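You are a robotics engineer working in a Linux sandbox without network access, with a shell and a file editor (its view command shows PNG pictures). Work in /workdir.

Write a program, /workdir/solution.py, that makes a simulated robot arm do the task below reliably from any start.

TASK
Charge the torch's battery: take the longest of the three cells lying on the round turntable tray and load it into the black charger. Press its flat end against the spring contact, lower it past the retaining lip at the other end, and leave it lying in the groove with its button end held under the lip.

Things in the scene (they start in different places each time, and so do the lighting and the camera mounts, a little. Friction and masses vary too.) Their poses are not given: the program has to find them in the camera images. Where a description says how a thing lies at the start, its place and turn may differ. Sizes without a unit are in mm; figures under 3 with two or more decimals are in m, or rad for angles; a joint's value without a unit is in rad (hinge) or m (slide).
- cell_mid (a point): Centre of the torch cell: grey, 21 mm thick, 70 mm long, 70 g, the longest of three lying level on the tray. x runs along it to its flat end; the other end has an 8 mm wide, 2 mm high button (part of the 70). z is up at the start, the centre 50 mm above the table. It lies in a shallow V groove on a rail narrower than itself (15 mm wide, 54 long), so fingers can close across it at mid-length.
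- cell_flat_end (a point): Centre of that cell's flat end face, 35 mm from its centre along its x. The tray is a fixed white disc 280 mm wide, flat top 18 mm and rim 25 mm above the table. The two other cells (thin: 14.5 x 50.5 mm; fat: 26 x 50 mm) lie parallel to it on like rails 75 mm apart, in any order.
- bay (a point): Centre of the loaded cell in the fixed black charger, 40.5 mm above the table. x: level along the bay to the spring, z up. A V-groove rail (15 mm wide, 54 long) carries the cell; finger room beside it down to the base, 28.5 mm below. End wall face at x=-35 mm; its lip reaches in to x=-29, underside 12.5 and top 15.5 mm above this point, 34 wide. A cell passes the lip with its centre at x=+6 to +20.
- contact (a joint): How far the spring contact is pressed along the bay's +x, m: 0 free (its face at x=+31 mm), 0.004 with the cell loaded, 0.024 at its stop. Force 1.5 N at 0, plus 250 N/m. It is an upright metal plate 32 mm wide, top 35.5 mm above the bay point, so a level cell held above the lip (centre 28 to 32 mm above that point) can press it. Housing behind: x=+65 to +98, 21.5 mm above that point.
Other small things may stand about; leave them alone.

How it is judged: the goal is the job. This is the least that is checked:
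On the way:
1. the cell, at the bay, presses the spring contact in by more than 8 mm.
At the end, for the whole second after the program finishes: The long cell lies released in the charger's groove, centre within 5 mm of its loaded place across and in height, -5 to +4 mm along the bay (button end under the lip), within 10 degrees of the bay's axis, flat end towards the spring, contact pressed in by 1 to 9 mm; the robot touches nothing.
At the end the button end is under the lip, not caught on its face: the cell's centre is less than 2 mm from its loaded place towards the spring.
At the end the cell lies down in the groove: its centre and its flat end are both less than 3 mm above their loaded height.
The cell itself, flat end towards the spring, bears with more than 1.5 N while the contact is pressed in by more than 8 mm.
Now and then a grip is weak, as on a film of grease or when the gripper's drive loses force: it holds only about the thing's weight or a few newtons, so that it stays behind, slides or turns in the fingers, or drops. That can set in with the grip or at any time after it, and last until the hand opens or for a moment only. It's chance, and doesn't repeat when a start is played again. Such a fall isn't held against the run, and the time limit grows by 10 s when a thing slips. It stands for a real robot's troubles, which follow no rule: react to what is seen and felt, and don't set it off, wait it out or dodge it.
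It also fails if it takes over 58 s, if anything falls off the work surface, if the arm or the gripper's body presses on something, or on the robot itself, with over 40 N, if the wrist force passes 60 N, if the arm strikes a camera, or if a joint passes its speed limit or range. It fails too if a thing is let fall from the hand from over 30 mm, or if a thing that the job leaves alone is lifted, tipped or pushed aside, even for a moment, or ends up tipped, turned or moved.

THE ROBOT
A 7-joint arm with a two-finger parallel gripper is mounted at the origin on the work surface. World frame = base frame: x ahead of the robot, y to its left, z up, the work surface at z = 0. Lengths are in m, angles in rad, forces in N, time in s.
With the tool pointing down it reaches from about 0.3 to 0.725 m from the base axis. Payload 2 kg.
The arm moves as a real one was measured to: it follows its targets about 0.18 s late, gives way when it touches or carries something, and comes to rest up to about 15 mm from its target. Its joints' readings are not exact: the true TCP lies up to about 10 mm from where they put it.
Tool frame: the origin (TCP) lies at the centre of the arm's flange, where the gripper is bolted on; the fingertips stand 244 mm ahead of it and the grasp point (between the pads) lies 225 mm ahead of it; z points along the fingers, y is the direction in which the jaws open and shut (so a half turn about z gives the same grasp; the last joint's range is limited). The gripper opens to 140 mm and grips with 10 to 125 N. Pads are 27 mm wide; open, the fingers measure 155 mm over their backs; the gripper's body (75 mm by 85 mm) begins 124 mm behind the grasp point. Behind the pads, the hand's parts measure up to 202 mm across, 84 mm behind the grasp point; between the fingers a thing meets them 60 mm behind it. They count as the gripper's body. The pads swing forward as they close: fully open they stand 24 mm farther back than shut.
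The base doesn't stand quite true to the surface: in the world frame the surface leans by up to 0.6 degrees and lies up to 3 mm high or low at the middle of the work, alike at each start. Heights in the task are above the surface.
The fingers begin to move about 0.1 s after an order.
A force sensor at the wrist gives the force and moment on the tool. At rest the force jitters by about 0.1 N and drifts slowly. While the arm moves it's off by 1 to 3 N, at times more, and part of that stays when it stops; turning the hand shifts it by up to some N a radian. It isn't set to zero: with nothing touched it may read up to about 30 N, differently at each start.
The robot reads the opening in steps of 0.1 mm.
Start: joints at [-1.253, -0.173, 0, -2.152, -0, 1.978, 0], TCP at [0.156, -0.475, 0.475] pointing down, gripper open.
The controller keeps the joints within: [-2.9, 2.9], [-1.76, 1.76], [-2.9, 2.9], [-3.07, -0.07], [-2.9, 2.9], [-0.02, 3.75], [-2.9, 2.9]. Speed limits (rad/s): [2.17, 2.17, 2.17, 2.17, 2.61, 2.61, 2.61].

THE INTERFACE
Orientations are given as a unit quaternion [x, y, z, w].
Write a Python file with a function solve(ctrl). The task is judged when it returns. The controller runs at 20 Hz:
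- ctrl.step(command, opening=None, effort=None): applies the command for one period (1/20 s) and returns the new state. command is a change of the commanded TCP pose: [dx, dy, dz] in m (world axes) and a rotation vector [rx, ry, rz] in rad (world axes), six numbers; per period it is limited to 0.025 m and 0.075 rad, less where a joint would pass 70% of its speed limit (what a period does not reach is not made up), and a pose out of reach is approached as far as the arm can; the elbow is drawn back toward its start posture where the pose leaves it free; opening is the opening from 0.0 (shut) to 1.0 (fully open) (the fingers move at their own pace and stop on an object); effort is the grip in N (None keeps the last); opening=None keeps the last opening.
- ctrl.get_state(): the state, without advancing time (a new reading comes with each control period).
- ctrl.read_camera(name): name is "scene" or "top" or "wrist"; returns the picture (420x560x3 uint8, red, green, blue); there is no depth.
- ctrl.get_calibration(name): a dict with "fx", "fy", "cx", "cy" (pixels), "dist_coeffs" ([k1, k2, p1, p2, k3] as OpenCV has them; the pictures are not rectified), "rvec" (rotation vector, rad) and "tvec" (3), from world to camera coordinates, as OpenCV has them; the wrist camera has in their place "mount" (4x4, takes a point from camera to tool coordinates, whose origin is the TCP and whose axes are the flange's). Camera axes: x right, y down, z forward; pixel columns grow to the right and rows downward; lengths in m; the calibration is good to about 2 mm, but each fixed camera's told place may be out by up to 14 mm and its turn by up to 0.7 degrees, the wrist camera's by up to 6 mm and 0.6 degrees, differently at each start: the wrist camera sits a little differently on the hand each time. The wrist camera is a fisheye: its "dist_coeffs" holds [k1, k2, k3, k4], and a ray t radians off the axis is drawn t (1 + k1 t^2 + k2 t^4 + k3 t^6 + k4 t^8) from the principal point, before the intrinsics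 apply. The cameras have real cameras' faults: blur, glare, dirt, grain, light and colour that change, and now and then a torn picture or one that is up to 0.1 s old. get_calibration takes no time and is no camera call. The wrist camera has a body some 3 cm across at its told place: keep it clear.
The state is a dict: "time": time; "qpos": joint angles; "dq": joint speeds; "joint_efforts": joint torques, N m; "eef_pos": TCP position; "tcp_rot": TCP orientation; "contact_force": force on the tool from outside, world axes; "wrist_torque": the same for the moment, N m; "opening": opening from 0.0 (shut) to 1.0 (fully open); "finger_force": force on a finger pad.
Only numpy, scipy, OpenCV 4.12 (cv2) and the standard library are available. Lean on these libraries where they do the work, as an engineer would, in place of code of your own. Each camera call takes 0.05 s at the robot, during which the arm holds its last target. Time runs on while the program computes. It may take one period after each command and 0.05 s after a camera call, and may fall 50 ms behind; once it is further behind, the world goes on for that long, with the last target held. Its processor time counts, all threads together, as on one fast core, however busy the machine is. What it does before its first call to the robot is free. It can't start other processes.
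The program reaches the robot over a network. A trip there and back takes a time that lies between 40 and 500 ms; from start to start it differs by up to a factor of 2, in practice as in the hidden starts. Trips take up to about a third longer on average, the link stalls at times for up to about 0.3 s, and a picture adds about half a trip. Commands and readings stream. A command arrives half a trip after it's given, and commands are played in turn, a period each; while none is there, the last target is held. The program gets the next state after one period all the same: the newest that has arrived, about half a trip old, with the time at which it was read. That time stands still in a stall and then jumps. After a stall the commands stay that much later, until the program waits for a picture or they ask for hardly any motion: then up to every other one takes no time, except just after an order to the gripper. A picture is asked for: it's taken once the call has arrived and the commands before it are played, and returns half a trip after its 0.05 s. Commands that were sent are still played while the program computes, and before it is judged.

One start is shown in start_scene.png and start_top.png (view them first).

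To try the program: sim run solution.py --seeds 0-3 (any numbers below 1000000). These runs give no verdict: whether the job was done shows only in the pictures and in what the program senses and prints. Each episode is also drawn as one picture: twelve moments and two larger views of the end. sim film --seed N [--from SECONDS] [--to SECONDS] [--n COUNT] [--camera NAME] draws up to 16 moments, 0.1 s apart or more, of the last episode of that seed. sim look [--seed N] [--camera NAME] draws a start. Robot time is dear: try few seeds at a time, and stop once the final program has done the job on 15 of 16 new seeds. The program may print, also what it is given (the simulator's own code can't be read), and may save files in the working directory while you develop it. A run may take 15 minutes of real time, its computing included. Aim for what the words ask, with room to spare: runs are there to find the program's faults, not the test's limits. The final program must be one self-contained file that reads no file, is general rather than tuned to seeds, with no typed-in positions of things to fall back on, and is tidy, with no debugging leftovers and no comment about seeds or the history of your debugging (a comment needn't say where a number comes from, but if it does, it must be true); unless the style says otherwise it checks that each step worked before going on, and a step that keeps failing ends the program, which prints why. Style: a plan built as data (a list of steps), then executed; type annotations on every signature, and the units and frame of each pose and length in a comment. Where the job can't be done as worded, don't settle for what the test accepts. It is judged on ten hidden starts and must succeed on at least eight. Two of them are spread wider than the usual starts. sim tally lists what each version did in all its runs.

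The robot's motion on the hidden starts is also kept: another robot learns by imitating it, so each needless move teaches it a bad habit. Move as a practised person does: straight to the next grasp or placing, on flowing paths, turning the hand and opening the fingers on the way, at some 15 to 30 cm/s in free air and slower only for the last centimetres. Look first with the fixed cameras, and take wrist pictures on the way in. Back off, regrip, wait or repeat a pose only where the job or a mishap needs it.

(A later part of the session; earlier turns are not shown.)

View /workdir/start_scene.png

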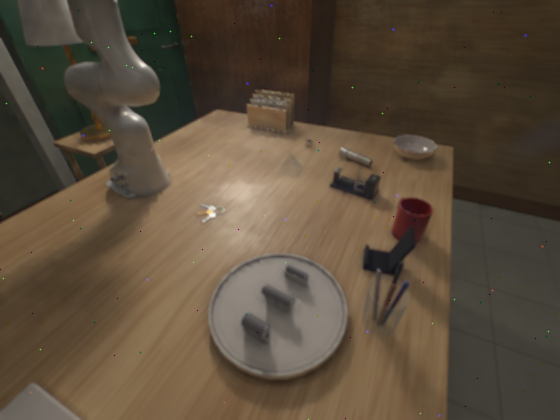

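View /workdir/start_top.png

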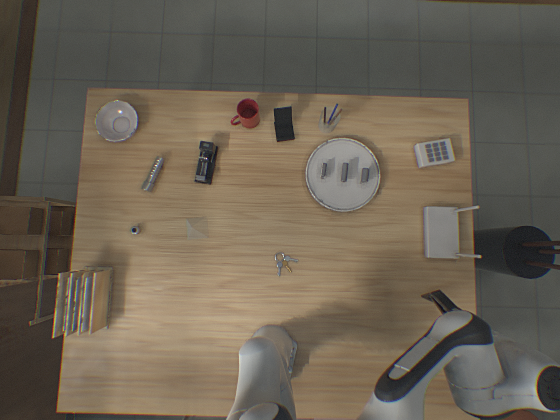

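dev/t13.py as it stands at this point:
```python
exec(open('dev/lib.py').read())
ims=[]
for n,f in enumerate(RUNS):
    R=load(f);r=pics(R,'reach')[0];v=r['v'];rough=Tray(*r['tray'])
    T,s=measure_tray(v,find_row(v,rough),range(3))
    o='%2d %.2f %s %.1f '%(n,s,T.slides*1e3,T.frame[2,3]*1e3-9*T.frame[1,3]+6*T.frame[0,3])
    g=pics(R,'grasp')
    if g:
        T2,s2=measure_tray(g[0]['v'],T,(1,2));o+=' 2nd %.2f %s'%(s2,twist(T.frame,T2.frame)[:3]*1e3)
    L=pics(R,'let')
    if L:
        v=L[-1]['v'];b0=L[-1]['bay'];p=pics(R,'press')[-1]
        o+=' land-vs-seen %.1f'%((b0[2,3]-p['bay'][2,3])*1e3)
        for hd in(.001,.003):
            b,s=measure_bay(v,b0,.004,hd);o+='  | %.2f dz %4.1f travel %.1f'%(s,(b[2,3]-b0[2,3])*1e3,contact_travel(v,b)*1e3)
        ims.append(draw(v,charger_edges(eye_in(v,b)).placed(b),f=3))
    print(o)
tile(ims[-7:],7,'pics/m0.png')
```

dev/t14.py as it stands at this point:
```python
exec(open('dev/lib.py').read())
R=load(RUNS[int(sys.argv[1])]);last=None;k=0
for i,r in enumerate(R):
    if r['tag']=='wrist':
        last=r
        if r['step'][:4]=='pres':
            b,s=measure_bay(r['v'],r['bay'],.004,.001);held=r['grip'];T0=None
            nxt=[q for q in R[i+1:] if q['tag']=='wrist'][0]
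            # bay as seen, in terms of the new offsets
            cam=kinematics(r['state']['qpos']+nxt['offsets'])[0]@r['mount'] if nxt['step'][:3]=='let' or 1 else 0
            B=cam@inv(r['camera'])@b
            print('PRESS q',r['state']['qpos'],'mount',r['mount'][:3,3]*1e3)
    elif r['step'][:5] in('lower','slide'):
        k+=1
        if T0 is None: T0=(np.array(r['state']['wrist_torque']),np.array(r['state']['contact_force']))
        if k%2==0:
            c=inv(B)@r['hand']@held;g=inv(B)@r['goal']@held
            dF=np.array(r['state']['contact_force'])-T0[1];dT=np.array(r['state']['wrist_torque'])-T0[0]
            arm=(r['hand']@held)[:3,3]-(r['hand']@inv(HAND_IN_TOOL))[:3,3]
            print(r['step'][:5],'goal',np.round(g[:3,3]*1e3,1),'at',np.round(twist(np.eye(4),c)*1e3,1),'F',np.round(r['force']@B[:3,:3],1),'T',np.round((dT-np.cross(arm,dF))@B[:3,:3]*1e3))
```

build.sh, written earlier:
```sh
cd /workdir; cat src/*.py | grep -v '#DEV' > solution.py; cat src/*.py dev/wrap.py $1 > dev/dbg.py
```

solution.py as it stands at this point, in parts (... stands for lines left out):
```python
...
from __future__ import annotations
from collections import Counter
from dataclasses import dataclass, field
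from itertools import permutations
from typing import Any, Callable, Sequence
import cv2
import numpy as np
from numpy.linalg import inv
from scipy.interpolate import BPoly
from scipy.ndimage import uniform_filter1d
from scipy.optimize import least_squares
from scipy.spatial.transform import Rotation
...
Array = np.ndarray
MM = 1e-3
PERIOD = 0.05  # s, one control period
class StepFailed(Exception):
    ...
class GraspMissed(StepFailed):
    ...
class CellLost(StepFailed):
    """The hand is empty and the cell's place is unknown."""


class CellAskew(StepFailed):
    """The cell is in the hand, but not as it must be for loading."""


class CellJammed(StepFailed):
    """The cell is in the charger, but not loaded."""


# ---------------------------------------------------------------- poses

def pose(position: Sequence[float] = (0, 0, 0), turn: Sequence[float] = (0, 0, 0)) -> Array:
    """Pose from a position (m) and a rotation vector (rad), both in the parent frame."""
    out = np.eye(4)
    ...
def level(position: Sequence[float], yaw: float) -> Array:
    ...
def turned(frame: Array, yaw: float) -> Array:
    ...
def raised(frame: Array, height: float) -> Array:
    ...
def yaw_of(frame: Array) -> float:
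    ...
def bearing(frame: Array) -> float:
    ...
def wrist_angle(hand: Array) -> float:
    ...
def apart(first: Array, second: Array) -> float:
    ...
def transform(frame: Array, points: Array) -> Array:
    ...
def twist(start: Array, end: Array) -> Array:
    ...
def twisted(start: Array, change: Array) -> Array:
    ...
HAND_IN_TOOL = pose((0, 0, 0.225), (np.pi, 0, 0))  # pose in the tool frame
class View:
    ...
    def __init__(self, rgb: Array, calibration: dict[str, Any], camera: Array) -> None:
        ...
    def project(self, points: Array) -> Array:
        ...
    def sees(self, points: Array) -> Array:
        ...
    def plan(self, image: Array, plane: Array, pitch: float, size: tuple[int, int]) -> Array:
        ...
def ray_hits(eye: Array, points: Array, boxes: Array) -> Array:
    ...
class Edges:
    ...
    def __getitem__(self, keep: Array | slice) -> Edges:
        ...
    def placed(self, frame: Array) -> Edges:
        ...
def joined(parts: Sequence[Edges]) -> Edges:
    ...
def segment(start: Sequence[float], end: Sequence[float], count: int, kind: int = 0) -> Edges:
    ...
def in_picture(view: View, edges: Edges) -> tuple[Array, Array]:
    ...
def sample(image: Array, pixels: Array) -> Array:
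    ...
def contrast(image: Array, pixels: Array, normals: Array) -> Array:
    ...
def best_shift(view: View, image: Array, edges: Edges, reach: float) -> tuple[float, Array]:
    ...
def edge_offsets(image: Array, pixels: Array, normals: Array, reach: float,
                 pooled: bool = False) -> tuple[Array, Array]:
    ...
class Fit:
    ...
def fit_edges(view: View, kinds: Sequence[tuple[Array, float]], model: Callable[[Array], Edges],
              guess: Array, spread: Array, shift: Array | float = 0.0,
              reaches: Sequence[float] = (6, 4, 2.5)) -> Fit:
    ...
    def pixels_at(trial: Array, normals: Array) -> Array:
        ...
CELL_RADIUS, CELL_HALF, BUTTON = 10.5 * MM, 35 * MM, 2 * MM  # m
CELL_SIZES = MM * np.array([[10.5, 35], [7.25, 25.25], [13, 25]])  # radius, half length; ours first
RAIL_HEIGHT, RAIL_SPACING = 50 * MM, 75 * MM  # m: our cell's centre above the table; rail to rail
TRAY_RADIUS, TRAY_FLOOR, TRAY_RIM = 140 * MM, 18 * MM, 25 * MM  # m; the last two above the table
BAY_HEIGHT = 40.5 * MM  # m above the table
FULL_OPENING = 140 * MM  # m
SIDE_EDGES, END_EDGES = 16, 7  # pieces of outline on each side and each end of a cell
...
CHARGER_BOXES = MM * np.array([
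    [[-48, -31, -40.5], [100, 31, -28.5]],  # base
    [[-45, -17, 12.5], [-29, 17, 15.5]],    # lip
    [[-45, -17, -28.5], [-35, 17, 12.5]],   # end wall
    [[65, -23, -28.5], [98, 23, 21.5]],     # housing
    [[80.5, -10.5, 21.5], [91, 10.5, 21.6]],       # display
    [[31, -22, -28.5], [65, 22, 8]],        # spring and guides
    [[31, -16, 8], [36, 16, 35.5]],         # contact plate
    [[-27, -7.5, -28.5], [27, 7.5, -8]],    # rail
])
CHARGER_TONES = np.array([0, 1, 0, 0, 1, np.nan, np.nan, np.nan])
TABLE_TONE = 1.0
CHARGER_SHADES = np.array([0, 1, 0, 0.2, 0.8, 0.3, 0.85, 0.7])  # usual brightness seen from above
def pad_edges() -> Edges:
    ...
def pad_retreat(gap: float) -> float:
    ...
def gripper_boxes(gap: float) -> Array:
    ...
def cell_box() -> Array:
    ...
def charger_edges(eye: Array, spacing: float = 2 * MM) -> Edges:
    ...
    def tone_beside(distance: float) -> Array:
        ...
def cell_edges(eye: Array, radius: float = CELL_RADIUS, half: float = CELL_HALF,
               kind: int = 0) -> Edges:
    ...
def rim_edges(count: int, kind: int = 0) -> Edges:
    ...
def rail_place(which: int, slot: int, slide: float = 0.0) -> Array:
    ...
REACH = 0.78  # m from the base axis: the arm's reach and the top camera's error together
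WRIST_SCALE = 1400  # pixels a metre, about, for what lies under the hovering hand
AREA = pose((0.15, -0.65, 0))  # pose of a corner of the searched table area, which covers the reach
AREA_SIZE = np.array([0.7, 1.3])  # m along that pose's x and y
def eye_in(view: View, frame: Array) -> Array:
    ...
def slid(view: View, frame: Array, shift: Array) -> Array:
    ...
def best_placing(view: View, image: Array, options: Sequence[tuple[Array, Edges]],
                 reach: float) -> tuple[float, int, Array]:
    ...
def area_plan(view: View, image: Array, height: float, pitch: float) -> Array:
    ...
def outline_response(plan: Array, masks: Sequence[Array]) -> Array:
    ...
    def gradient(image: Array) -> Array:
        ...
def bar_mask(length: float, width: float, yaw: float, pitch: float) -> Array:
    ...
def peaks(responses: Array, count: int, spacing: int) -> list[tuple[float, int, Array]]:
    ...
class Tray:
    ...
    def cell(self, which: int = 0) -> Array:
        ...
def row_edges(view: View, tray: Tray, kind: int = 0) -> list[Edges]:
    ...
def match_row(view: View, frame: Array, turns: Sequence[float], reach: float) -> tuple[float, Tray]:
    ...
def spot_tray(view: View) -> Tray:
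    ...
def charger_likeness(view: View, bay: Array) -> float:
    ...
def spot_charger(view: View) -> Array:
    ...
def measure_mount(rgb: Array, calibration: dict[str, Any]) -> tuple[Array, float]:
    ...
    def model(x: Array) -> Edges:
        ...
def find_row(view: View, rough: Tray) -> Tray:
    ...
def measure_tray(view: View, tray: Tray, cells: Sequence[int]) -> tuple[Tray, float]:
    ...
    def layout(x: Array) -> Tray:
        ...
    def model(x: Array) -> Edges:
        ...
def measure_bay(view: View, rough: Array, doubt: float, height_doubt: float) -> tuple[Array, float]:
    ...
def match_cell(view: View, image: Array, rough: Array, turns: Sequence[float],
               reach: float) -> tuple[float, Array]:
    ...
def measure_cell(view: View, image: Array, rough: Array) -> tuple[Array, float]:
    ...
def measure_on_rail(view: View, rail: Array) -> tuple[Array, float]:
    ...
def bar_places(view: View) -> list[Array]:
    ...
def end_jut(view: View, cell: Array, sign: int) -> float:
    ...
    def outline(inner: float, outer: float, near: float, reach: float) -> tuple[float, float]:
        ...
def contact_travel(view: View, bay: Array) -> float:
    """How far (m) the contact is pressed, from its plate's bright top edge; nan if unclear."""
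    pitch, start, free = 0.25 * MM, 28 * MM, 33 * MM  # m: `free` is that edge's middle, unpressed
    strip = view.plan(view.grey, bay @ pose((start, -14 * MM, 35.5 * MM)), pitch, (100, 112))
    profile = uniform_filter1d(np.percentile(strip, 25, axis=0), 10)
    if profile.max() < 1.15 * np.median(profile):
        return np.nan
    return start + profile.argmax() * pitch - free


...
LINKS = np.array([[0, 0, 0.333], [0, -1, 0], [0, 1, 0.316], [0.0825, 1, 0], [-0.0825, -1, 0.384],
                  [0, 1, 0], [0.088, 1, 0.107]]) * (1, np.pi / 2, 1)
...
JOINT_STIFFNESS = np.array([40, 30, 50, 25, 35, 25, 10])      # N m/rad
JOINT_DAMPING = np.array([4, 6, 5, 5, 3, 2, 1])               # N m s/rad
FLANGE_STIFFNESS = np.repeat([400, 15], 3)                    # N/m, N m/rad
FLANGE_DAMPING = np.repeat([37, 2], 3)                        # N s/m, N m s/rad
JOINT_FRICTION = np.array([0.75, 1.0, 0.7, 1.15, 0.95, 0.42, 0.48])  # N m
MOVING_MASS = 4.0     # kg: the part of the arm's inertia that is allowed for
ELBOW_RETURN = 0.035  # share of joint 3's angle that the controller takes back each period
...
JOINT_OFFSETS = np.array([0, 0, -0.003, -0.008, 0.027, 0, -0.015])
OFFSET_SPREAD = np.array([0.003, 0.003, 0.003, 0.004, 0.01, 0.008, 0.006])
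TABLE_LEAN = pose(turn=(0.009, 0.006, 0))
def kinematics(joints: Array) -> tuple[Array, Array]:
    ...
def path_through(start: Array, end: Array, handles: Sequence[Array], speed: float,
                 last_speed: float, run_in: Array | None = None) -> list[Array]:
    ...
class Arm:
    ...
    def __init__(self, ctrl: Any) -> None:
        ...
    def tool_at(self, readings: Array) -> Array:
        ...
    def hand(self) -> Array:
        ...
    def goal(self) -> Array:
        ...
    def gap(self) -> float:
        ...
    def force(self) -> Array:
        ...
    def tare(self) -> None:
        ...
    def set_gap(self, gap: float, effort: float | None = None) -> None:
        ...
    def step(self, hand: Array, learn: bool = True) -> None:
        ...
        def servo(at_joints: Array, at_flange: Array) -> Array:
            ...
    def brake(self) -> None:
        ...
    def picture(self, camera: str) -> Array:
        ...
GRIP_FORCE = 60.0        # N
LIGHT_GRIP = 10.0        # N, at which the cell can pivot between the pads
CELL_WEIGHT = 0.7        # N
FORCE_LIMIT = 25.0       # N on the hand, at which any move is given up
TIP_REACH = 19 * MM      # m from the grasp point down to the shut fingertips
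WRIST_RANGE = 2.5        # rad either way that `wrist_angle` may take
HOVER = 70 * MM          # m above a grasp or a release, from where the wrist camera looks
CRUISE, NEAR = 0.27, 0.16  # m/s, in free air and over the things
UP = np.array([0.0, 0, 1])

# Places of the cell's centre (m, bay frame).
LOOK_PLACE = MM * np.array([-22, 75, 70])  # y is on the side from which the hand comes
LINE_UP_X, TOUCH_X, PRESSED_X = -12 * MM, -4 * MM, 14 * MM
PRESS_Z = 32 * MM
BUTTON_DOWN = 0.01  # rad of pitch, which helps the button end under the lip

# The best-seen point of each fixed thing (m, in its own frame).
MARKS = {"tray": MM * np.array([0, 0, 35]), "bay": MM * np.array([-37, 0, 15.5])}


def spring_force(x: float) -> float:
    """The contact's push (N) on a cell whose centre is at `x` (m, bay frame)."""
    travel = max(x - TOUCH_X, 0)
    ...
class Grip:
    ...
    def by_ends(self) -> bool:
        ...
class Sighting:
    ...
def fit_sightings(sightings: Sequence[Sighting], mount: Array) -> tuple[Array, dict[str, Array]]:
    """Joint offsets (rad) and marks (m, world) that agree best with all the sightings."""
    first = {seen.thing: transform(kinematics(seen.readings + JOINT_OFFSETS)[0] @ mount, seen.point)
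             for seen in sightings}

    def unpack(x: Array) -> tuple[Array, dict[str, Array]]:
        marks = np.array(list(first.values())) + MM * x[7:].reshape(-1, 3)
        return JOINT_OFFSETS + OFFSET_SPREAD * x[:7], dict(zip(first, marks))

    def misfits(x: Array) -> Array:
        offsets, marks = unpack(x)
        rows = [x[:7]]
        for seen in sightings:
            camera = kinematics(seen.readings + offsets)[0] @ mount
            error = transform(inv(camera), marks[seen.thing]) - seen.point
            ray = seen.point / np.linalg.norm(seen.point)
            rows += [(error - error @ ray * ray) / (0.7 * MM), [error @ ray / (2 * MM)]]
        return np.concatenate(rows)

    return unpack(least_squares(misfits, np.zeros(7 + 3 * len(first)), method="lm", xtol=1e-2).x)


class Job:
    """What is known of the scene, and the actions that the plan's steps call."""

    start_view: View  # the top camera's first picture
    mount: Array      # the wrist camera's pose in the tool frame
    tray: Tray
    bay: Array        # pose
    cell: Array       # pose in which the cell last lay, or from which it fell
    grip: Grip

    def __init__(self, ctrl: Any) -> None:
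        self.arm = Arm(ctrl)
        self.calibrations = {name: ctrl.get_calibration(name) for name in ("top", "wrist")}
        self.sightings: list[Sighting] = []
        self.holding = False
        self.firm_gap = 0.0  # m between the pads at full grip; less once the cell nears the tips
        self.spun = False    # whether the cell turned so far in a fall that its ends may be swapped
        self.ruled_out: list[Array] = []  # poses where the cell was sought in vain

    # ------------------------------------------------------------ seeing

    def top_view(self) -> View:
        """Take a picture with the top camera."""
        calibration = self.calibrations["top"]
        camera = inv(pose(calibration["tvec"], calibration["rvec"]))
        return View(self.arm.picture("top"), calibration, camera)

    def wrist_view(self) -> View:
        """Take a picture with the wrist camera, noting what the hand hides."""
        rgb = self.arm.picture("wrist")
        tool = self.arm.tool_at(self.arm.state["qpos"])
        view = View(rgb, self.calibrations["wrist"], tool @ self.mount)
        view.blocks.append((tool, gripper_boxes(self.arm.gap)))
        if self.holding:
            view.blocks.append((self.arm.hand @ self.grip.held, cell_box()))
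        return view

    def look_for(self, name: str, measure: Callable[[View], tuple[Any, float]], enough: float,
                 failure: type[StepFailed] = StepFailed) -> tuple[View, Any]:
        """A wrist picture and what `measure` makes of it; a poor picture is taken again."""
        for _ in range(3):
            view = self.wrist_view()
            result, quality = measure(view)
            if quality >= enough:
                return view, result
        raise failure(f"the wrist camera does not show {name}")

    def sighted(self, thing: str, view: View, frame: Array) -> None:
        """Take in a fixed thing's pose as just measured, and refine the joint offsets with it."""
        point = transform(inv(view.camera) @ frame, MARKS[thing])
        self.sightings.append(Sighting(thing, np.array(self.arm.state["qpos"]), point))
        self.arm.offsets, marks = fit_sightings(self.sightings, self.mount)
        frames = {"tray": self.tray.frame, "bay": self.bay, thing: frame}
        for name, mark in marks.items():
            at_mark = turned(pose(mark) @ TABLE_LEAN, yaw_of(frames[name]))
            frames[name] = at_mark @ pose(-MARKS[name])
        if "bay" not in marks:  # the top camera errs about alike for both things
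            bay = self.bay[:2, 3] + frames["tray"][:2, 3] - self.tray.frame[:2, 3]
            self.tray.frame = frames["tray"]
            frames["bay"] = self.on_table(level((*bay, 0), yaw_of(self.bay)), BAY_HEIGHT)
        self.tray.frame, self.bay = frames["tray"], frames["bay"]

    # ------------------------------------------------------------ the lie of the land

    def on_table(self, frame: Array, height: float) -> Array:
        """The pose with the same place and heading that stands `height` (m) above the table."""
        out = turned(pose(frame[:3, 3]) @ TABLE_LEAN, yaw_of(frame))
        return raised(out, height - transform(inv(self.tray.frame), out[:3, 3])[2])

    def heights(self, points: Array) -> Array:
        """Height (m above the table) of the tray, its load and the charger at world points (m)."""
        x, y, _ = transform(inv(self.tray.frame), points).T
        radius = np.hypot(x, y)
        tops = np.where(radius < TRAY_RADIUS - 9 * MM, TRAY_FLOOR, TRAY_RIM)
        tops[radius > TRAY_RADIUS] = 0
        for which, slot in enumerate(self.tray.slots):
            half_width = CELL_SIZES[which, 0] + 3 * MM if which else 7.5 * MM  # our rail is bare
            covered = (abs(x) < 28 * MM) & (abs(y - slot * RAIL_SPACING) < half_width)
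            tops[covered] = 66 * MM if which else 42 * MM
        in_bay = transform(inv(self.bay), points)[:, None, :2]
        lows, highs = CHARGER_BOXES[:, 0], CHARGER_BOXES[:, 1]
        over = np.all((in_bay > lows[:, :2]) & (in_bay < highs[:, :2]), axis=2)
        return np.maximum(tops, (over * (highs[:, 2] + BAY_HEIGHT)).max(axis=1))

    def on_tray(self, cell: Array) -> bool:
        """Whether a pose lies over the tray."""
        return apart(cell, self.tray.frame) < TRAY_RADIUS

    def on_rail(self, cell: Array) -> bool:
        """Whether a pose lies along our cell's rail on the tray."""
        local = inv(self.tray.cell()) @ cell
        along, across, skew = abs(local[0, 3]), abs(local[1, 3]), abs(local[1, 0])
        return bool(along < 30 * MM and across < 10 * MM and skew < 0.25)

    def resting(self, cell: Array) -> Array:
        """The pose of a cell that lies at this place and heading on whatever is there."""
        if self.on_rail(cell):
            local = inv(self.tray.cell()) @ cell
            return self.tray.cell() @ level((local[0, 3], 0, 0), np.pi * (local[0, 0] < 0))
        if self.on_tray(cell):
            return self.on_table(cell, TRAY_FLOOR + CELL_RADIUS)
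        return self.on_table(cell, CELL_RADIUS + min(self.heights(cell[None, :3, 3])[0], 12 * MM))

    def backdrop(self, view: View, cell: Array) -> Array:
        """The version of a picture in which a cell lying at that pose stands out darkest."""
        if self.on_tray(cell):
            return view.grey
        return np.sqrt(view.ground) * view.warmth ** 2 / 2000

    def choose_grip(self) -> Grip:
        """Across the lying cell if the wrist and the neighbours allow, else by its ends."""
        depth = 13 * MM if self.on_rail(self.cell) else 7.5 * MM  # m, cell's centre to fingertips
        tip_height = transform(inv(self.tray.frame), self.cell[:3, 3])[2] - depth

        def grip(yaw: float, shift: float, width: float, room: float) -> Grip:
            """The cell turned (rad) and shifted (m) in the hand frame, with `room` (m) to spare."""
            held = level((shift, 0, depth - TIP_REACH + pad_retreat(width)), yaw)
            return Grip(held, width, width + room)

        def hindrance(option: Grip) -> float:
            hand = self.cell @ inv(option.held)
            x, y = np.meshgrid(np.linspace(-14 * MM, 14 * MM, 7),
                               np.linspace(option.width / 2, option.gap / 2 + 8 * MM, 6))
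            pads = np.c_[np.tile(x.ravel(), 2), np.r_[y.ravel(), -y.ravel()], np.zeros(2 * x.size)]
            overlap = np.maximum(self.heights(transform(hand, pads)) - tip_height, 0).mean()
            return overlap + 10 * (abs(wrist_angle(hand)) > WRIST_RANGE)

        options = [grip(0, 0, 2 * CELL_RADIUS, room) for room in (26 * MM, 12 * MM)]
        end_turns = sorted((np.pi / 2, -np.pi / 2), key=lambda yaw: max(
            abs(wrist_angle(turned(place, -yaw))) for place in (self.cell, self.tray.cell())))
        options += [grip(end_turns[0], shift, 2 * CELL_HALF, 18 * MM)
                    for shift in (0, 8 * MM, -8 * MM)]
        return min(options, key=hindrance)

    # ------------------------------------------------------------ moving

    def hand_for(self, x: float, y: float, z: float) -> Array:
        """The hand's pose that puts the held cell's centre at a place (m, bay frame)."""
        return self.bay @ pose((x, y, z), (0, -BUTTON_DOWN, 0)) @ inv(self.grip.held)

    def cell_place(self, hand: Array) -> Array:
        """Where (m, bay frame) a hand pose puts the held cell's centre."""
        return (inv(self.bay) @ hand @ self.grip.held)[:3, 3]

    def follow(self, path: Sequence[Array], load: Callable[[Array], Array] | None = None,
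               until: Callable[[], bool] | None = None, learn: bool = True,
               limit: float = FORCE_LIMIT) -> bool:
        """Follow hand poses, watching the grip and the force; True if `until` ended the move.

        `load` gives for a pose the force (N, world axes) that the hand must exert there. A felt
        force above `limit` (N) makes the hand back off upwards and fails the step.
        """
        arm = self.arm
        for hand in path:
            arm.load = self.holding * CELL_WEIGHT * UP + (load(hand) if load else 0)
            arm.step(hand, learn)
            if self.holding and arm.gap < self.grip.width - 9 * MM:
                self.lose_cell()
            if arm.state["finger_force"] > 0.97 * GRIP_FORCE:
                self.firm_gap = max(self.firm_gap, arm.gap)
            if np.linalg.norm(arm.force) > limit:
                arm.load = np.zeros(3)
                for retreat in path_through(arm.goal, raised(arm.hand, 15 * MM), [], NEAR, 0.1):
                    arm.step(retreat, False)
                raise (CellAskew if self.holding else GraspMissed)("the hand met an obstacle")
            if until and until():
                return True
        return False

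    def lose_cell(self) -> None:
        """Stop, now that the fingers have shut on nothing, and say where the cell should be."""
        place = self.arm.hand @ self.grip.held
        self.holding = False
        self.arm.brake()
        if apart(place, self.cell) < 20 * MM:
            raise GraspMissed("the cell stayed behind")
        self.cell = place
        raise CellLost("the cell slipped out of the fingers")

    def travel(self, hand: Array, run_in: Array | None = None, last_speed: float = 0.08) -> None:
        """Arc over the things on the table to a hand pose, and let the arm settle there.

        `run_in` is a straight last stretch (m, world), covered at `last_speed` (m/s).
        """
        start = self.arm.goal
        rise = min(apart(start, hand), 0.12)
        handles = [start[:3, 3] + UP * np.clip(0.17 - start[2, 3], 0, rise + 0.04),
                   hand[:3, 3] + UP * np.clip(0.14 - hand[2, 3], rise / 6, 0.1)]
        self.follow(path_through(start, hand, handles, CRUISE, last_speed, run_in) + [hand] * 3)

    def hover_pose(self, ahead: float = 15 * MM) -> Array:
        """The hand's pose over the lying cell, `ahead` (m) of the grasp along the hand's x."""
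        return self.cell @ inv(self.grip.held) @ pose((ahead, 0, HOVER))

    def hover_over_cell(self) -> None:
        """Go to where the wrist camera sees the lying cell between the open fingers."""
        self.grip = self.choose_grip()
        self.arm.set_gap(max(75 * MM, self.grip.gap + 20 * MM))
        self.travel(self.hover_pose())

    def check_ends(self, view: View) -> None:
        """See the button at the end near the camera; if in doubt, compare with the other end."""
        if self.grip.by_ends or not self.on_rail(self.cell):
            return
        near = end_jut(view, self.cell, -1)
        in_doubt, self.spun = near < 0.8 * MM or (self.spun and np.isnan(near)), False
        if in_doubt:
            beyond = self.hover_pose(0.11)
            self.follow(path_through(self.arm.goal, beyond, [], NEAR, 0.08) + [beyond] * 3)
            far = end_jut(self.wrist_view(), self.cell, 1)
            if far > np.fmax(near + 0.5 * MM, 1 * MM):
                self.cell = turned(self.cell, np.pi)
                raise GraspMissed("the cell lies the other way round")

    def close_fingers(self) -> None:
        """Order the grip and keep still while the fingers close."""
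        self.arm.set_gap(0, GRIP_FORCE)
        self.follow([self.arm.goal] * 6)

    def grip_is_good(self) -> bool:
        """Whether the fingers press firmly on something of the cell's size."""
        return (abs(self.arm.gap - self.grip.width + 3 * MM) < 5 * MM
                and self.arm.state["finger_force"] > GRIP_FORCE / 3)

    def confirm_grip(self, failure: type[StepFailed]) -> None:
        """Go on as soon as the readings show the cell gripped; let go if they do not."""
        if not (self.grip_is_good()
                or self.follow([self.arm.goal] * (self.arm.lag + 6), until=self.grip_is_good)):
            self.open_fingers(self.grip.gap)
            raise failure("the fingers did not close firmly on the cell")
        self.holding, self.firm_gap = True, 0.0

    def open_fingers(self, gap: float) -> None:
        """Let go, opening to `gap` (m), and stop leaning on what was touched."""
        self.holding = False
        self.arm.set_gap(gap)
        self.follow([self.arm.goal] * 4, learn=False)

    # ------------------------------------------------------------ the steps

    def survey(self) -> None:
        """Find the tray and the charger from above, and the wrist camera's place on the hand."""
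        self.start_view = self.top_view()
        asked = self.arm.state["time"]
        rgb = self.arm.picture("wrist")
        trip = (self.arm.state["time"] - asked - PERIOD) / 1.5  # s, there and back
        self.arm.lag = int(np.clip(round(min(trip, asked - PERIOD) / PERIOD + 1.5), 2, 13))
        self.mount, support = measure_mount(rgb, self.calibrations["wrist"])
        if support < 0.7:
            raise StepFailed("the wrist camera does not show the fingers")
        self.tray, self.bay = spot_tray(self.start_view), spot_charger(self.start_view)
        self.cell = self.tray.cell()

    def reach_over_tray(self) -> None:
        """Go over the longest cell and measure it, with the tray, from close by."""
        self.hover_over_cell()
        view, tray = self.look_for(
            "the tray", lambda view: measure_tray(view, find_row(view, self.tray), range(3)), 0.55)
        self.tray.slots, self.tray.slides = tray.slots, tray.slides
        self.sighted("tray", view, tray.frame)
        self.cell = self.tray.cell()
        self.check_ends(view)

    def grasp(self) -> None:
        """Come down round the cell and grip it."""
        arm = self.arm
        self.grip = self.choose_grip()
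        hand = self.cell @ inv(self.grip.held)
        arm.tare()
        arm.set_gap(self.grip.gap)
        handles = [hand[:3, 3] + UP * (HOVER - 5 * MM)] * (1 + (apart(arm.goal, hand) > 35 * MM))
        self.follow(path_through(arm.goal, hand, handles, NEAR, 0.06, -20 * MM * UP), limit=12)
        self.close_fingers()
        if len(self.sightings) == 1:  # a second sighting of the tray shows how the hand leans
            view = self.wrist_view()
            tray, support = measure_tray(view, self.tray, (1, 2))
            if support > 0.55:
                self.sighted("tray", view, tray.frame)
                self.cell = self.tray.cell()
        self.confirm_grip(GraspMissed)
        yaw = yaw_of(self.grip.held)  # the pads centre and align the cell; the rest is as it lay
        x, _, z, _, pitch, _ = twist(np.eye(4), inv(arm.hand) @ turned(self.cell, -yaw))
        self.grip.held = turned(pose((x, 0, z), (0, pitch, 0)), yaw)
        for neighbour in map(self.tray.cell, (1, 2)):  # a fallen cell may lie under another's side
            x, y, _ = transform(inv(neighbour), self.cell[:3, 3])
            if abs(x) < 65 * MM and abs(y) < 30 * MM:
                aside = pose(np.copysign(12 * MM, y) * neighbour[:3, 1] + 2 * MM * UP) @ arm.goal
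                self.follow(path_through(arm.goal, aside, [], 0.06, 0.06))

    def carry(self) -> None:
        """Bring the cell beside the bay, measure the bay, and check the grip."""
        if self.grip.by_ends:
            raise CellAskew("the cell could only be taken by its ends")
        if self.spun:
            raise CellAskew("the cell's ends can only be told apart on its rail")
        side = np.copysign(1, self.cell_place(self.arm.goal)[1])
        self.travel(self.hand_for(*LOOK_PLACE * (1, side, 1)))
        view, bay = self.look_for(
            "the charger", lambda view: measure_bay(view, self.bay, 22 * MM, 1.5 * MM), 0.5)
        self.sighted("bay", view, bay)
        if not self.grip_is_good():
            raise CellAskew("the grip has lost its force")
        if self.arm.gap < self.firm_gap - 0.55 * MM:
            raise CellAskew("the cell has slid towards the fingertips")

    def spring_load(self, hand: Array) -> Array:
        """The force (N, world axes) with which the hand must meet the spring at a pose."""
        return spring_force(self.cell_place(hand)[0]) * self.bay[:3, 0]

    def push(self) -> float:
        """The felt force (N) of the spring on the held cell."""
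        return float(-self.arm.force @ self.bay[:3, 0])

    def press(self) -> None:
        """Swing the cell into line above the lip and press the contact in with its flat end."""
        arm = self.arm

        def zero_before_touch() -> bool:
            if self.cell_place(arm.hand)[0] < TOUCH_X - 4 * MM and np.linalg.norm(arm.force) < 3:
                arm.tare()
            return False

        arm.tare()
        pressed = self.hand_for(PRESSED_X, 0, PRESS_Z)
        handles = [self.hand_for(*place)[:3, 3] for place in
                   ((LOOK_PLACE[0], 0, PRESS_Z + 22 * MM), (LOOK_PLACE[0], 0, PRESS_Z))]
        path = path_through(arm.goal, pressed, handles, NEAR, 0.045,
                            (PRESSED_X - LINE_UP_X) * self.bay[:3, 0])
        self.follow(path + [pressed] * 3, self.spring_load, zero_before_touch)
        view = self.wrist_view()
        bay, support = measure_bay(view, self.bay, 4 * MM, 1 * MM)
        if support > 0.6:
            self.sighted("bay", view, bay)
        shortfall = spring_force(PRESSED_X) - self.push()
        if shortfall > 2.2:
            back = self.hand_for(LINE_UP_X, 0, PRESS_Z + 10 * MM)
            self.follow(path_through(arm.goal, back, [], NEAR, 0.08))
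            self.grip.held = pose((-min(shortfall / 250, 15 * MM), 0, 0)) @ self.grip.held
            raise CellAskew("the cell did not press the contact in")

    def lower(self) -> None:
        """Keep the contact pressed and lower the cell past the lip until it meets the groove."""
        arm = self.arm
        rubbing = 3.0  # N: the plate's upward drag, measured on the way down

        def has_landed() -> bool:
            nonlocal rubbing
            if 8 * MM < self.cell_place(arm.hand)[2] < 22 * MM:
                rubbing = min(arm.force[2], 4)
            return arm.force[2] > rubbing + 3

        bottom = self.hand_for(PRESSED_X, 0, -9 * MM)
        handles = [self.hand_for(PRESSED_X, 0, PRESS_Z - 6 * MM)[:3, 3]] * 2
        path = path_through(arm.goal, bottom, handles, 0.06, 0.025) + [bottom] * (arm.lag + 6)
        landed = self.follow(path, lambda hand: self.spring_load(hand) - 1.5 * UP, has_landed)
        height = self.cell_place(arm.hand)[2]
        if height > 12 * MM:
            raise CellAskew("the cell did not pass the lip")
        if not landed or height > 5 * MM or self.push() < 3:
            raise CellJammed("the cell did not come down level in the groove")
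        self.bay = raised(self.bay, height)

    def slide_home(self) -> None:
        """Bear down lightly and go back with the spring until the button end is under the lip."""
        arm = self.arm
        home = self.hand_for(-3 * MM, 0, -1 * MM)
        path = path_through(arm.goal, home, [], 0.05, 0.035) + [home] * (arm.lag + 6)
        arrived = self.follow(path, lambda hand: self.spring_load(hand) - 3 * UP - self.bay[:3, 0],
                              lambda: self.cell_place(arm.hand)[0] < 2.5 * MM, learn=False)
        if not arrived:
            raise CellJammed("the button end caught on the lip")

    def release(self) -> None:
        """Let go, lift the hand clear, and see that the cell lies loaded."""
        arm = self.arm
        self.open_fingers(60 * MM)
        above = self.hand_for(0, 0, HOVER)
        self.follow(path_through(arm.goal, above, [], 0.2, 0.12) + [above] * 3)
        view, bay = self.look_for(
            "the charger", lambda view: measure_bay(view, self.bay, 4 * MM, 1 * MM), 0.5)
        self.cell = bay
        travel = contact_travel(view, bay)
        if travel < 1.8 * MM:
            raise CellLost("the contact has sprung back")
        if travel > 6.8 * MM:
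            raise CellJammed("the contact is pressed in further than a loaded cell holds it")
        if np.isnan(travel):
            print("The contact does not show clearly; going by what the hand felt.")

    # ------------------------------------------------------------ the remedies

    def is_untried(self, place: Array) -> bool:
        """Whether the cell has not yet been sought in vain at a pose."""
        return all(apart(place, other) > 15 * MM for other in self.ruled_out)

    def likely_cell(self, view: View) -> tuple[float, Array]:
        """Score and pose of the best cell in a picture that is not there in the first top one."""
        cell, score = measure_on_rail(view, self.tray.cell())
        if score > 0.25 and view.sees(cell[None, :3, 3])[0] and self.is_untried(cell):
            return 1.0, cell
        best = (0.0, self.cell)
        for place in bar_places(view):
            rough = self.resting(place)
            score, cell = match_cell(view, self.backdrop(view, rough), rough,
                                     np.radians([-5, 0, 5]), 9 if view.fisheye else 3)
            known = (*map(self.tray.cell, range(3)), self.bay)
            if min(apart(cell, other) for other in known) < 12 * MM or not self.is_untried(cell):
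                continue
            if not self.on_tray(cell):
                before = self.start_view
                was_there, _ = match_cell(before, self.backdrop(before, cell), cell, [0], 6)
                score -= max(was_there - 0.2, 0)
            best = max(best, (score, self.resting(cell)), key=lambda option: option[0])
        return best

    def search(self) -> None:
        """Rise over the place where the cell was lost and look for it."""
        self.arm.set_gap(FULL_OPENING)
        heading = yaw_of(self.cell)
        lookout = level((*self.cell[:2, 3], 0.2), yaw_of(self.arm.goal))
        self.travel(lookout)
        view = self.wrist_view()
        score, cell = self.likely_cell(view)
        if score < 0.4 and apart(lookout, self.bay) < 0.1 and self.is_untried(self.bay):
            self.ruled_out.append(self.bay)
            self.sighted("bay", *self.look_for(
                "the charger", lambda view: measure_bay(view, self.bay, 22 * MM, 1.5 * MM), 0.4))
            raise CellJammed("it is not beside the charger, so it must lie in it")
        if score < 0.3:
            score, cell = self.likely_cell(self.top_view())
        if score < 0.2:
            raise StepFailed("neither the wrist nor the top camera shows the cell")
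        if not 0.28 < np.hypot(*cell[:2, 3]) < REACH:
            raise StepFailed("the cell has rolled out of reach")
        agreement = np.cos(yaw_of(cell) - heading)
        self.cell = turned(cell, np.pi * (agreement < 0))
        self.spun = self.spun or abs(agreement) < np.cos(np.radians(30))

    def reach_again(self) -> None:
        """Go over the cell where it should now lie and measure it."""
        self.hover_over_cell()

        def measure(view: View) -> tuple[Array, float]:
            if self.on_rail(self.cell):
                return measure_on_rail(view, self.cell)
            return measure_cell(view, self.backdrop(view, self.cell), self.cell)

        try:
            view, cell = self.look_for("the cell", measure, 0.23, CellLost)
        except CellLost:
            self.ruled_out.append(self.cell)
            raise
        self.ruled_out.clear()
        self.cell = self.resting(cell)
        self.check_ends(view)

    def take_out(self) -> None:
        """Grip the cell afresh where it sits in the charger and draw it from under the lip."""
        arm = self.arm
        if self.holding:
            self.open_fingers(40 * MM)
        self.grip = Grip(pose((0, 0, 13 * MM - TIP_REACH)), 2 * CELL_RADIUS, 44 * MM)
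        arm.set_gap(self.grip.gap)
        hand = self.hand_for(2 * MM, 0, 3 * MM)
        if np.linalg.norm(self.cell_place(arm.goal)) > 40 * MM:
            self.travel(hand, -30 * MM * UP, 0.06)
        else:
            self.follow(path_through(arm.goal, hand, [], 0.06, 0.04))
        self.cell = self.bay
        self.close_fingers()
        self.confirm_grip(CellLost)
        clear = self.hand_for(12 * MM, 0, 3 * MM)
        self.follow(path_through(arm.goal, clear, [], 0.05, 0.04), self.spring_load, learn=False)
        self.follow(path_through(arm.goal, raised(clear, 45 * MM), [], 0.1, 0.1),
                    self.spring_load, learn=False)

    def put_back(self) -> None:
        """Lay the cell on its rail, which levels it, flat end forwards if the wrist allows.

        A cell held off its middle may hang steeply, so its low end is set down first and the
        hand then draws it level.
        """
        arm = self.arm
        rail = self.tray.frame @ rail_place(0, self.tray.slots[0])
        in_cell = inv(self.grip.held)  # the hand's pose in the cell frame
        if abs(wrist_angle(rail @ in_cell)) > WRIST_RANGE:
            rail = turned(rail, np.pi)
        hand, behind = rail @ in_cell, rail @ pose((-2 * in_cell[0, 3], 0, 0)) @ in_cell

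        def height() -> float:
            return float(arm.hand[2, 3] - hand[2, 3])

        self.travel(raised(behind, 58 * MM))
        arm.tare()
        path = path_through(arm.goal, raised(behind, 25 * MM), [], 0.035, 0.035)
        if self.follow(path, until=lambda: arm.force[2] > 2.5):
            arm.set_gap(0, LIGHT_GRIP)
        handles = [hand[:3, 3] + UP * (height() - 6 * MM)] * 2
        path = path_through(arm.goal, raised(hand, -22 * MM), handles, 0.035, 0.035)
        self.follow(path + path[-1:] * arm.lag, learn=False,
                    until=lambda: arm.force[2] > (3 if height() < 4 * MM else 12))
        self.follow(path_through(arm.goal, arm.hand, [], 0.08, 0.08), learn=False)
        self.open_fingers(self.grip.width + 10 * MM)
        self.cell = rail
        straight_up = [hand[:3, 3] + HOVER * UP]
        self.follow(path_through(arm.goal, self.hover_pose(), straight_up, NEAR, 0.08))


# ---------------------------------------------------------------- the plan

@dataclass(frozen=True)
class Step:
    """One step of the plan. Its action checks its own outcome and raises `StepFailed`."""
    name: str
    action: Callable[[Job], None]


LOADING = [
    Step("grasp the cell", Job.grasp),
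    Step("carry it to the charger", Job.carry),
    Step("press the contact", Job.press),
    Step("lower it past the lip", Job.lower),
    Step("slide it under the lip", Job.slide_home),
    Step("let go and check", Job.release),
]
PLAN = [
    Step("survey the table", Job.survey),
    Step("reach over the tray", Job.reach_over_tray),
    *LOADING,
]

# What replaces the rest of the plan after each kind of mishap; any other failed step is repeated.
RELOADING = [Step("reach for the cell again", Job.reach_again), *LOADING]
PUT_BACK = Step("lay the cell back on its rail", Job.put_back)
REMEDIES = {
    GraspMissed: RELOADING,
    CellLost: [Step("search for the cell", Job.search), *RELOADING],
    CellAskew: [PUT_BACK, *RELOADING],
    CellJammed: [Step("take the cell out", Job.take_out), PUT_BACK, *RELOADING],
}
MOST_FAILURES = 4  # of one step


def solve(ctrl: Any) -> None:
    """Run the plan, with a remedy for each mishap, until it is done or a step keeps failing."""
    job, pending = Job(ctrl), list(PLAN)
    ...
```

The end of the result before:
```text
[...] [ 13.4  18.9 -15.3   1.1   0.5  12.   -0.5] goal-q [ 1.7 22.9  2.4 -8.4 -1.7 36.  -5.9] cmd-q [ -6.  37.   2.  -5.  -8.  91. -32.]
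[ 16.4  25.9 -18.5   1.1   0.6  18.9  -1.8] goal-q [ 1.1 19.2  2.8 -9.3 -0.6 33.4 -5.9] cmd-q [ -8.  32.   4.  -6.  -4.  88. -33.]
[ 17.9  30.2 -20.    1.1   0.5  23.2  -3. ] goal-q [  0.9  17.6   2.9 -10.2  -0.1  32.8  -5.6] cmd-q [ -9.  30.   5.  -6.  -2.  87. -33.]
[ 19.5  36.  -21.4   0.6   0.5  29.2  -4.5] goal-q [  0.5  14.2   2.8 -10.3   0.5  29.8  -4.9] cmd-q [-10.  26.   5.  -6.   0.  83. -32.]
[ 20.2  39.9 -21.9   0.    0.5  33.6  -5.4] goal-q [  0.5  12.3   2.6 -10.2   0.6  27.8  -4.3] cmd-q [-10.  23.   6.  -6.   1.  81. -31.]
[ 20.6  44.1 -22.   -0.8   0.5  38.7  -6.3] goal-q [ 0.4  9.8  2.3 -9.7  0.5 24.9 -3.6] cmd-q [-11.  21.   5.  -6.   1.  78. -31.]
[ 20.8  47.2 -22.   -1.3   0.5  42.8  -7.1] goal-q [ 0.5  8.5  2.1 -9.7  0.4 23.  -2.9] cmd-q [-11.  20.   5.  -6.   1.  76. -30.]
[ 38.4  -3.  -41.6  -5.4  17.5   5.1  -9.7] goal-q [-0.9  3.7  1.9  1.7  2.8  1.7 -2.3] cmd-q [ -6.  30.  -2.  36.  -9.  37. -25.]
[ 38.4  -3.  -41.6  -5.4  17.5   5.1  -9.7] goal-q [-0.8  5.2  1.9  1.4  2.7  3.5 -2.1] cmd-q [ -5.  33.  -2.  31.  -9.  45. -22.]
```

```bash
cd /workdir && python3 - <<'E'
import glob
R=[
('''class CellJammed(StepFailed):
    """The cell is in the charger, but not loaded."""
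''','''class CellCaught(StepFailed):
    """The cell is along the groove, but its button end stands against the lip's face."""


class CellJammed(StepFailed):
    """The cell is in the charger in some other wrong way."""
'''),
('''    pitch, start, free = 0.25 * MM, 28 * MM, 33 * MM  # m: `free` is that edge's middle, unpressed
    strip = view.plan(view.grey, bay @ pose((start, -14 * MM, 35.5 * MM)), pitch, (100, 112))
    profile = uniform_filter1d(np.percentile(strip, 25, axis=0), 10)
    if profile.max() < 1.15 * np.median(profile):
        return np.nan
    return start + profile.argmax() * pitch - free
''','''    pitch, start, free = 0.1 * MM, 26 * MM, 33.3 * MM  # m: `free` is that edge's middle, unpressed
    strip = view.plan(view.grey, bay @ pose((start, -14 * MM, 35.5 * MM)), pitch, (280, 280))
    profile = uniform_filter1d(np.percentile(strip, 25, axis=0), 10)
    if profile.max() < 1.15 * np.median(profile):
        return np.nan
    band = np.maximum(profile - (profile.max() + np.median(profile)) / 2, 0)
    band[abs(np.arange(len(band)) - band.argmax()) * pitch > 4 * MM] = 0
    return start + np.average(np.arange(len(band)), weights=band) * pitch - free
'''),
('''        self.follow(path + [pressed] * 3, self.spring_load, zero_before_touch)
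        view = self.wrist_view()
        bay, support = measure_bay(view, self.bay, 4 * MM, 1 * MM)
        note('  pressed',support*100,twist(self.bay,bay)*1e3,self.cell_place(arm.hand)*1e3,arm.force@self.bay[:3,:3]) #DEV
        if support > 0.6:
            self.sighted("bay", view, bay)
        shortfall = spring_force(PRESSED_X) - self.push()
        if shortfall > 2.2:
            back = self.hand_for(LINE_UP_X, 0, PRESS_Z + 10 * MM)
            self.follow(path_through(arm.goal, back, [], NEAR, 0.08))
''','''        self.follow(path + [pressed] * 3, self.spring_load, zero_before_touch)
        self.confirm_press()

    def confirm_press(self) -> None:
        """Measure the bay from straight above, and feel that the spring pushes back."""
        view = self.wrist_view()
        bay, support = measure_bay(view, self.bay, 6 * MM, 1 * MM)
        note('  pressed',support*100,twist(self.bay,bay)*1e3,self.cell_place(self.arm.hand)*1e3,self.arm.force@self.bay[:3,:3]) #DEV
        if support > 0.6:
            self.sighted("bay", view, bay)
        shortfall = spring_force(PRESSED_X) - self.push()
        if shortfall > 2.2:
            back = self.hand_for(LINE_UP_X, 0, PRESS_Z + 10 * MM)
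            self.follow(path_through(self.arm.goal, back, [], NEAR, 0.08))
'''),
('''        """Keep the contact pressed and lower the cell past the lip until it meets the groove."""
''','''        """Keep the contact pressed and lower the cell past the lip until it meets the groove.

        Once it has landed the plate's friction keeps it from moving sideways, and on the
        groove's edge it would lie too high for the lip, so it is centred on the way down.
        """
'''),
('''        bottom = self.hand_for(PRESSED_X, 0, -9 * MM)
''','''        def load(hand: Array) -> Array:
            _, y, z = self.cell_place(arm.hand)
            centring = np.clip(-CENTRING * y, -2.5, 2.5) * (z < PRESS_Z - 5 * MM)
            return self.spring_load(hand) - 1.5 * UP + centring * self.bay[:3, 1]

        bottom = self.hand_for(PRESSED_X, 0, -9 * MM)
'''),
('''handles, 0.06, 0.025) + [bottom] * (arm.lag + 6)
        landed = self.follow(path, lambda hand: self.spring_load(hand) - 1.5 * UP, has_landed)
''','''handles, 0.045, 0.025) + [bottom] * (arm.lag + 6)
        landed = self.follow(path, load, has_landed)
'''),
('''        if not landed or height > 5 * MM or self.push() < 3:
            raise CellJammed("the cell did not come down level in the groove")
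        self.bay = raised(self.bay, height)
''','''        if not landed or height > 6 * MM or self.push() < 3:
            raise CellJammed("the cell did not come down level in the groove")
'''),
('''        home = self.hand_for(-3 * MM, 0, -1 * MM)
''','''        home = self.hand_for(-3 * MM, 0, self.cell_place(arm.hand)[2] - 1 * MM)
'''),
('''            raise CellJammed("the button end caught on the lip")
''','''            raise CellCaught("the button end caught on the lip")
'''),
('''        above = self.hand_for(0, 0, HOVER)
''','''        above = self.hand_for(0, -10 * MM, HOVER)  # from here no finger hides the charger
'''),
('''            "the charger", lambda view: measure_bay(view, self.bay, 4 * MM, 1 * MM), 0.5)
        self.cell = bay
''','''            "the charger", lambda view: measure_bay(view, self.bay, 6 * MM, 3 * MM), 0.5)
        self.cell = bay
'''),
('''        if travel > 6.8 * MM:
            raise CellJammed("the contact is pressed in further than a loaded cell holds it")
''','''        if travel > 6 * MM:
            failure = CellCaught if travel < 11 * MM else CellJammed
            raise failure("the contact is pressed in further than a loaded cell holds it")
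'''),
('''    def take_out(self) -> None:
        """Grip the cell afresh where it sits in the charger and draw it from under the lip."""
        arm = self.arm
''','''    def grip_in_bay(self) -> None:
        """Grip the cell afresh where it sits in the charger."""
        arm = self.arm
'''),
('''        self.cell = self.bay
        self.close_fingers()
        self.confirm_grip(CellLost)
        clear =''','''        self.cell = self.bay
        arm.tare()
        self.close_fingers()
        self.confirm_grip(CellLost)

    def lift_again(self) -> None:
        """Draw the cell off the lip's face and up the contact, to where it was first pressed."""
        if not self.holding:
            self.grip_in_bay()
        pressed = self.hand_for(PRESSED_X, 0, PRESS_Z)
        handles = [self.hand_for(PRESSED_X, 0, 4 * MM)[:3, 3]] * 2
        path = path_through(self.arm.goal, pressed, handles, 0.06, 0.04)
        self.follow(path + [pressed] * 3, self.spring_load)
        self.confirm_press()

    def take_out(self) -> None:
        """Draw the cell from under the lip and out of the charger."""
        arm = self.arm
        self.grip_in_bay()
        clear ='''),
('''LOADING = [
    Step("grasp the cell", Job.grasp),
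    Step("carry it to the charger", Job.carry),
    Step("press the contact", Job.press),
    Step("lower it past the lip", Job.lower),
    Step("slide it under the lip", Job.slide_home),
    Step("let go and check", Job.release),
]
''','''SEATING = [
    Step("lower it past the lip", Job.lower),
    Step("slide it under the lip", Job.slide_home),
    Step("let go and check", Job.release),
]
LOADING = [
    Step("grasp the cell", Job.grasp),
    Step("carry it to the charger", Job.carry),
    Step("press the contact", Job.press),
    *SEATING,
]
'''),
('''    CellJammed: [Step(''','''    CellCaught: [Step("lift it again", Job.lift_again), *SEATING],
    CellJammed: [Step('''),
('''BUTTON_DOWN = 0.01  # rad of pitch, which helps the button end under the lip
''','''BUTTON_DOWN = 0.01  # rad of pitch, which helps the button end under the lip
CENTRING = 600.0    # N/m with which the cell is drawn to the middle of the groove
'''),
('''range(3)), 0.55)''','''range(3)), 0.6)'''),
]
for a,b in R:
    n=0
    for f in glob.glob('src/*.py'):
        s=open(f).read()
        if a in s: n+=s.count(a);open(f,'w').write(s.replace(a,b))
    if n!=1: print('!!',n,a)
E
python3 dev/t13.py | grep -o 'land.*'; sh build.sh
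```

```text
land-vs-seen -0.1  | 0.84 dz -0.7 travel 4.4  | 0.87 dz -1.8 travel 4.7
land-vs-seen -2.0  | 0.95 dz  0.0 travel 3.9  | 0.95 dz  0.3 travel 3.9
land-vs-seen -0.5  | 0.89 dz -0.1 travel 4.0  | 0.89 dz -0.3 travel 4.1
land-vs-seen 0.1  | 0.87 dz -0.1 travel 3.5  | 0.87 dz -0.3 travel 3.6
land-vs-seen 0.8  | 0.79 dz -0.4 travel 3.8  | 0.85 dz -2.2 travel 4.2
land-vs-seen -0.2  | 0.79 dz -2.2 travel 3.7  | 0.87 dz -5.3 travel 4.6
land-vs-seen -2.9  | 0.74 dz -0.7 travel 4.4  | 0.75 dz -1.0 travel 4.5
land-vs-seen 0.7  | 0.87 dz -1.6 travel 3.9  | 0.87 dz -2.4 travel 4.1
land-vs-seen -2.6  | 0.78 dz  0.1 travel 3.7  | 0.78 dz  0.2 travel 3.7
land-vs-seen -2.0  | 0.91 dz  0.5 travel 4.0  | 0.91 dz  0.8 travel 4.0
land-vs-seen -0.7  | 0.79 dz -0.8 travel 5.2  | 0.79 dz -1.7 travel 5.2
land-vs-seen -1.6  | 0.90 dz  0.2 travel 4.0  | 0.89 dz  0.4 travel 4.0
land-vs-seen 2.7  | 0.82 dz -0.3 travel 6.1  | 0.84 dz -3.2 travel 7.1
```

```bash
cd /workdir && sed -i 's/measure_bay(view, self.bay, 6 \* MM/measure_bay(view, self.bay, 5 * MM/' src/f_job.py && sh build.sh && sim run dev/dbg.py --seeds 105-106 | grep -v drawn; python3 dev/t14.py -1 | cut -c1-100
```

```text
seed 105: ran (16.19 s, 0.5 s of it while the program computed)
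  peaks (forces smoothed over 0.04 s; joint_speed as a share of its limit): {'wrist_N': 11.71, 'joint_speed': 0.32}
  printed:
      mount 100.0 4
      look the tray 85.6
      sighted tray [0. 0. 0. 0. 0. 0. 0.] [556.6 299.8   3.6] [-0.2 -0.1 -0. ]
      jut 2.0
      look tray again 72.0
      sighted tray [ 0.  -0.  -0.1 -0.1  4.2 -0.8  0.3] [555.3 300.8   3. ] [0.  0.2 0.3]
      held [-2.1 -6.5 -1.7] 17.5
      look the charger 96.8
      bay moved [ 6.4 -4.7  0.5  0.2 -0.3 33.4] 17.5
      sighted bay [ 0.  -0.  -0.1 -0.1  4.2 -0.8  0.3] [ 620.7 -220.1   39. ] [-0.  0.  0.]
      pressed 91.9 [ 0.3  0.8  0.3 -0.   0.1 -6.8] [13.3 -0.2 33.4] [-6.2  0.7  0.9]
      sighted bay [-0.  -0.2 -0.2  0.3  4.1  0.4 -0.7] [ 621.6 -219.8   39.7] [ 0.6 -0.5  0.4]
      lowered True 1.5 [14.3  0.4  0.2] [-7.3  1.7  4.7] [ 621.6 -219.8   39.7] [555.9 301.    3.3]
      home True [ 2.   0.3 -0.1] [-3.  -0.  -0.8] [-3.2  1.2  6.3]
      release [ 2.   0.3 -0.1]
      look the charger 96.0
      final 4.1 14.8
    The cell is loaded.
    /workdir/data/r_1799221792216.pkl
seed 106: ran (14.67 s, 0.53 s of it while the program computed)
  peaks (forces smoothed over 0.04 s; joint_speed as a share of its limit): {'wrist_N': 10.29, 'joint_speed': 0.37}
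  printed:
      mount 100.0 4
      look the tray 85.8
      sighted tray [-0. -0.  0.  0.  0. -0.  0.] [ 606.1 -281.4    1.5] [-0.3  0.2  0. ]
      jut 1.4
      look tray again 94.5
      sighted tray [-0.  -0.1 -0.1 -0.1 -1.6 -1.7 -0. ] [ 6.046e+02 -2.817e+02  6.000e-01] [-0.9 -0.3  0.3]
      held [-1.5 -7.3 -3.7] 17.3
      look the charger 75.0
      bay moved [  0.4   0.7   0.5  -0.1   0.2 -19.3] 17.3
      sighted bay [-0.  -0.1 -0.1 -0.1 -1.6 -1.7 -0. ] [684.6  59.5  44.2] [ 0.  0. -0.]
      pressed 77.6 [ 2.4  3.3 -0.2  0.1 -0.1  8.9] [14.   0.9 32.5] [-5.3  0.6  1.2]
      sighted bay [-0.   0.5  0.2 -0.2  3.  -1.6 -0.7] [686.5  63.9  43.5] [-0.5  1.1 -0.5]
      lowered True 1.9 [13.9  3.2  1.9] [-6.6 -1.6  5.3] [686.5  63.9  43.5] [ 6.050e+02 -2.803e+02  2.000e-01]
      home True [ 0.6  0.8 -1.4] [-3.  -0.   0.9] [-2.5  0.3  2.9]
      release [ 0.6  0.8 -1.4]
      look the charger 83.6
      final 4.2 13.2
    The cell is loaded.
    /workdir/data/r_1799221791514.pkl
2 run
PRESS q [-0.29  0.51 -0.05 -1.68  0.02  2.2  -0.38] mount [-68.21  25.46  19.95]
lower goal [13.7 -0.6 30.5] at [13.  -0.9 33.1  0.2 -9.9  8.1] F [-6.4  0.8  0.8] T [  1. -28.   3.]
lower goal [13.9 -0.4 27.4] at [ 13.   -0.9  33.1   0.2 -10.    8.1] F [-6.3  0.8  0.9] T [ 3. 10. -
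lower goal [13.9 -0.3 23. ] at [ 13.   -0.9  33.1   0.2 -10.    8.1] F [-6.3  0.8  0.9] T [ 3. 10. -
lower goal [14.  -0.2 18.5] at [12.3 -0.3 30.   1.5 -6.6  7.5] F [-6.2  0.7  1.2] T [-10. -42.  -7.]
lower goal [14.  -0.2 14. ] at [12.3 -0.2 28.4  1.8 -5.8  7.4] F [-6.1  0.6  1.7] T [ -60. -140.  -1
lower goal [13.9 -0.2  9.5] at [12.4 -0.  27.2  1.8 -5.5  7.2] F [-6.2  0.5  1.9] T [-31.  18.  -7.]
lower goal [13.9 -0.2  5. ] at [13.   0.2 25.   1.6 -6.2  6.5] F [-6.   0.5  2.1] T [-14.  21.  -7.]
lower goal [13.9 -0.2  1.1] at [13.3  0.5 21.2  1.4 -6.6  5.5] F [-6.1  0.8  1.9] T [-162.  163.   -
lower goal [13.9 -0.2 -2. ] at [13.4  0.8 16.5  1.4 -6.3  4.3] F [-6.   0.7  1.6] T [ 13.  85. -14.]
lower goal [13.9 -0.2 -4.5] at [13.4  1.1 11.6  1.4 -5.9  3. ] F [-6.1  0.6  1.6] T [-39.  97.  -0.]
lower goal [13.9 -0.2 -6.9] at [13.5  1.4  6.7  1.6 -5.8  1.7] F [-6.   0.8  1.2] T [-104.   48.   -
lower goal [13.9 -0.2 -8.4] at [13.9  1.   2.6  1.3 -6.7  0.3] F [-6.3  0.9  1.4] T [-64.  69.   4.]
lower goal [13.9 -0.2 -8.9] at [14.2  0.1  0.3  1.2 -8.5 -1. ] F [-6.9  1.6  2.9] T [486. 116. -28.]
slide goal [13.6 -0.2 -8.8] at [14.2  0.2  0.2  2.7 -9.  -1.5] F [-7.4  1.9  6.4] T [-21. 325.  12.]
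slide goal [11.5 -0.2 -7.8] at [14.2  0.2  0.2  3.8 -9.5 -2. ] F [-7.3  1.5  7.3] T [ 76. 319.  33.]
slide goal [ 7.8 -0.2 -6. ] at [14.2  0.2  0.2  4.8 -9.9 -2.5] F [-7.7  1.7  8.3] T [ 90. 356.  36.]
slide goal [ 3.9 -0.2 -4.1] at [ 14.2   0.2   0.1   5.4 -10.1  -2.7] F [-7.9  1.7  8.8] T [135. 383.
slide goal [ 0.7 -0.2 -2.5] at [14.2  0.3  0.   5.5 -9.9 -2.6] F [-7.7  1.2  9.4] T [ 56. 302.  29.]
slide goal [-1.8 -0.2 -1.4] at [ 14.    0.2   0.    5.3 -10.5  -2.9] F [-6.   1.   9.9] T [22. 85. 5
slide goal [-3.  -0.2 -0.8] at [ 13.    0.2   0.    3.7 -13.1  -2.9] F [-4.   1.1  8.7] T [50. 39. 2
slide goal [-3.1 -0.2 -0.7] at [  8.8   0.2   0.    2.4 -10.9  -2.7] F [-3.6  1.3  7.8] T [ 85. -86.
slide goal [-3.1 -0.2 -0.7] at [ 4.4  0.1  0.   1.9 -8.2 -3.3] F [-3.4  1.3  6.9] T [  55. -412.   3
```

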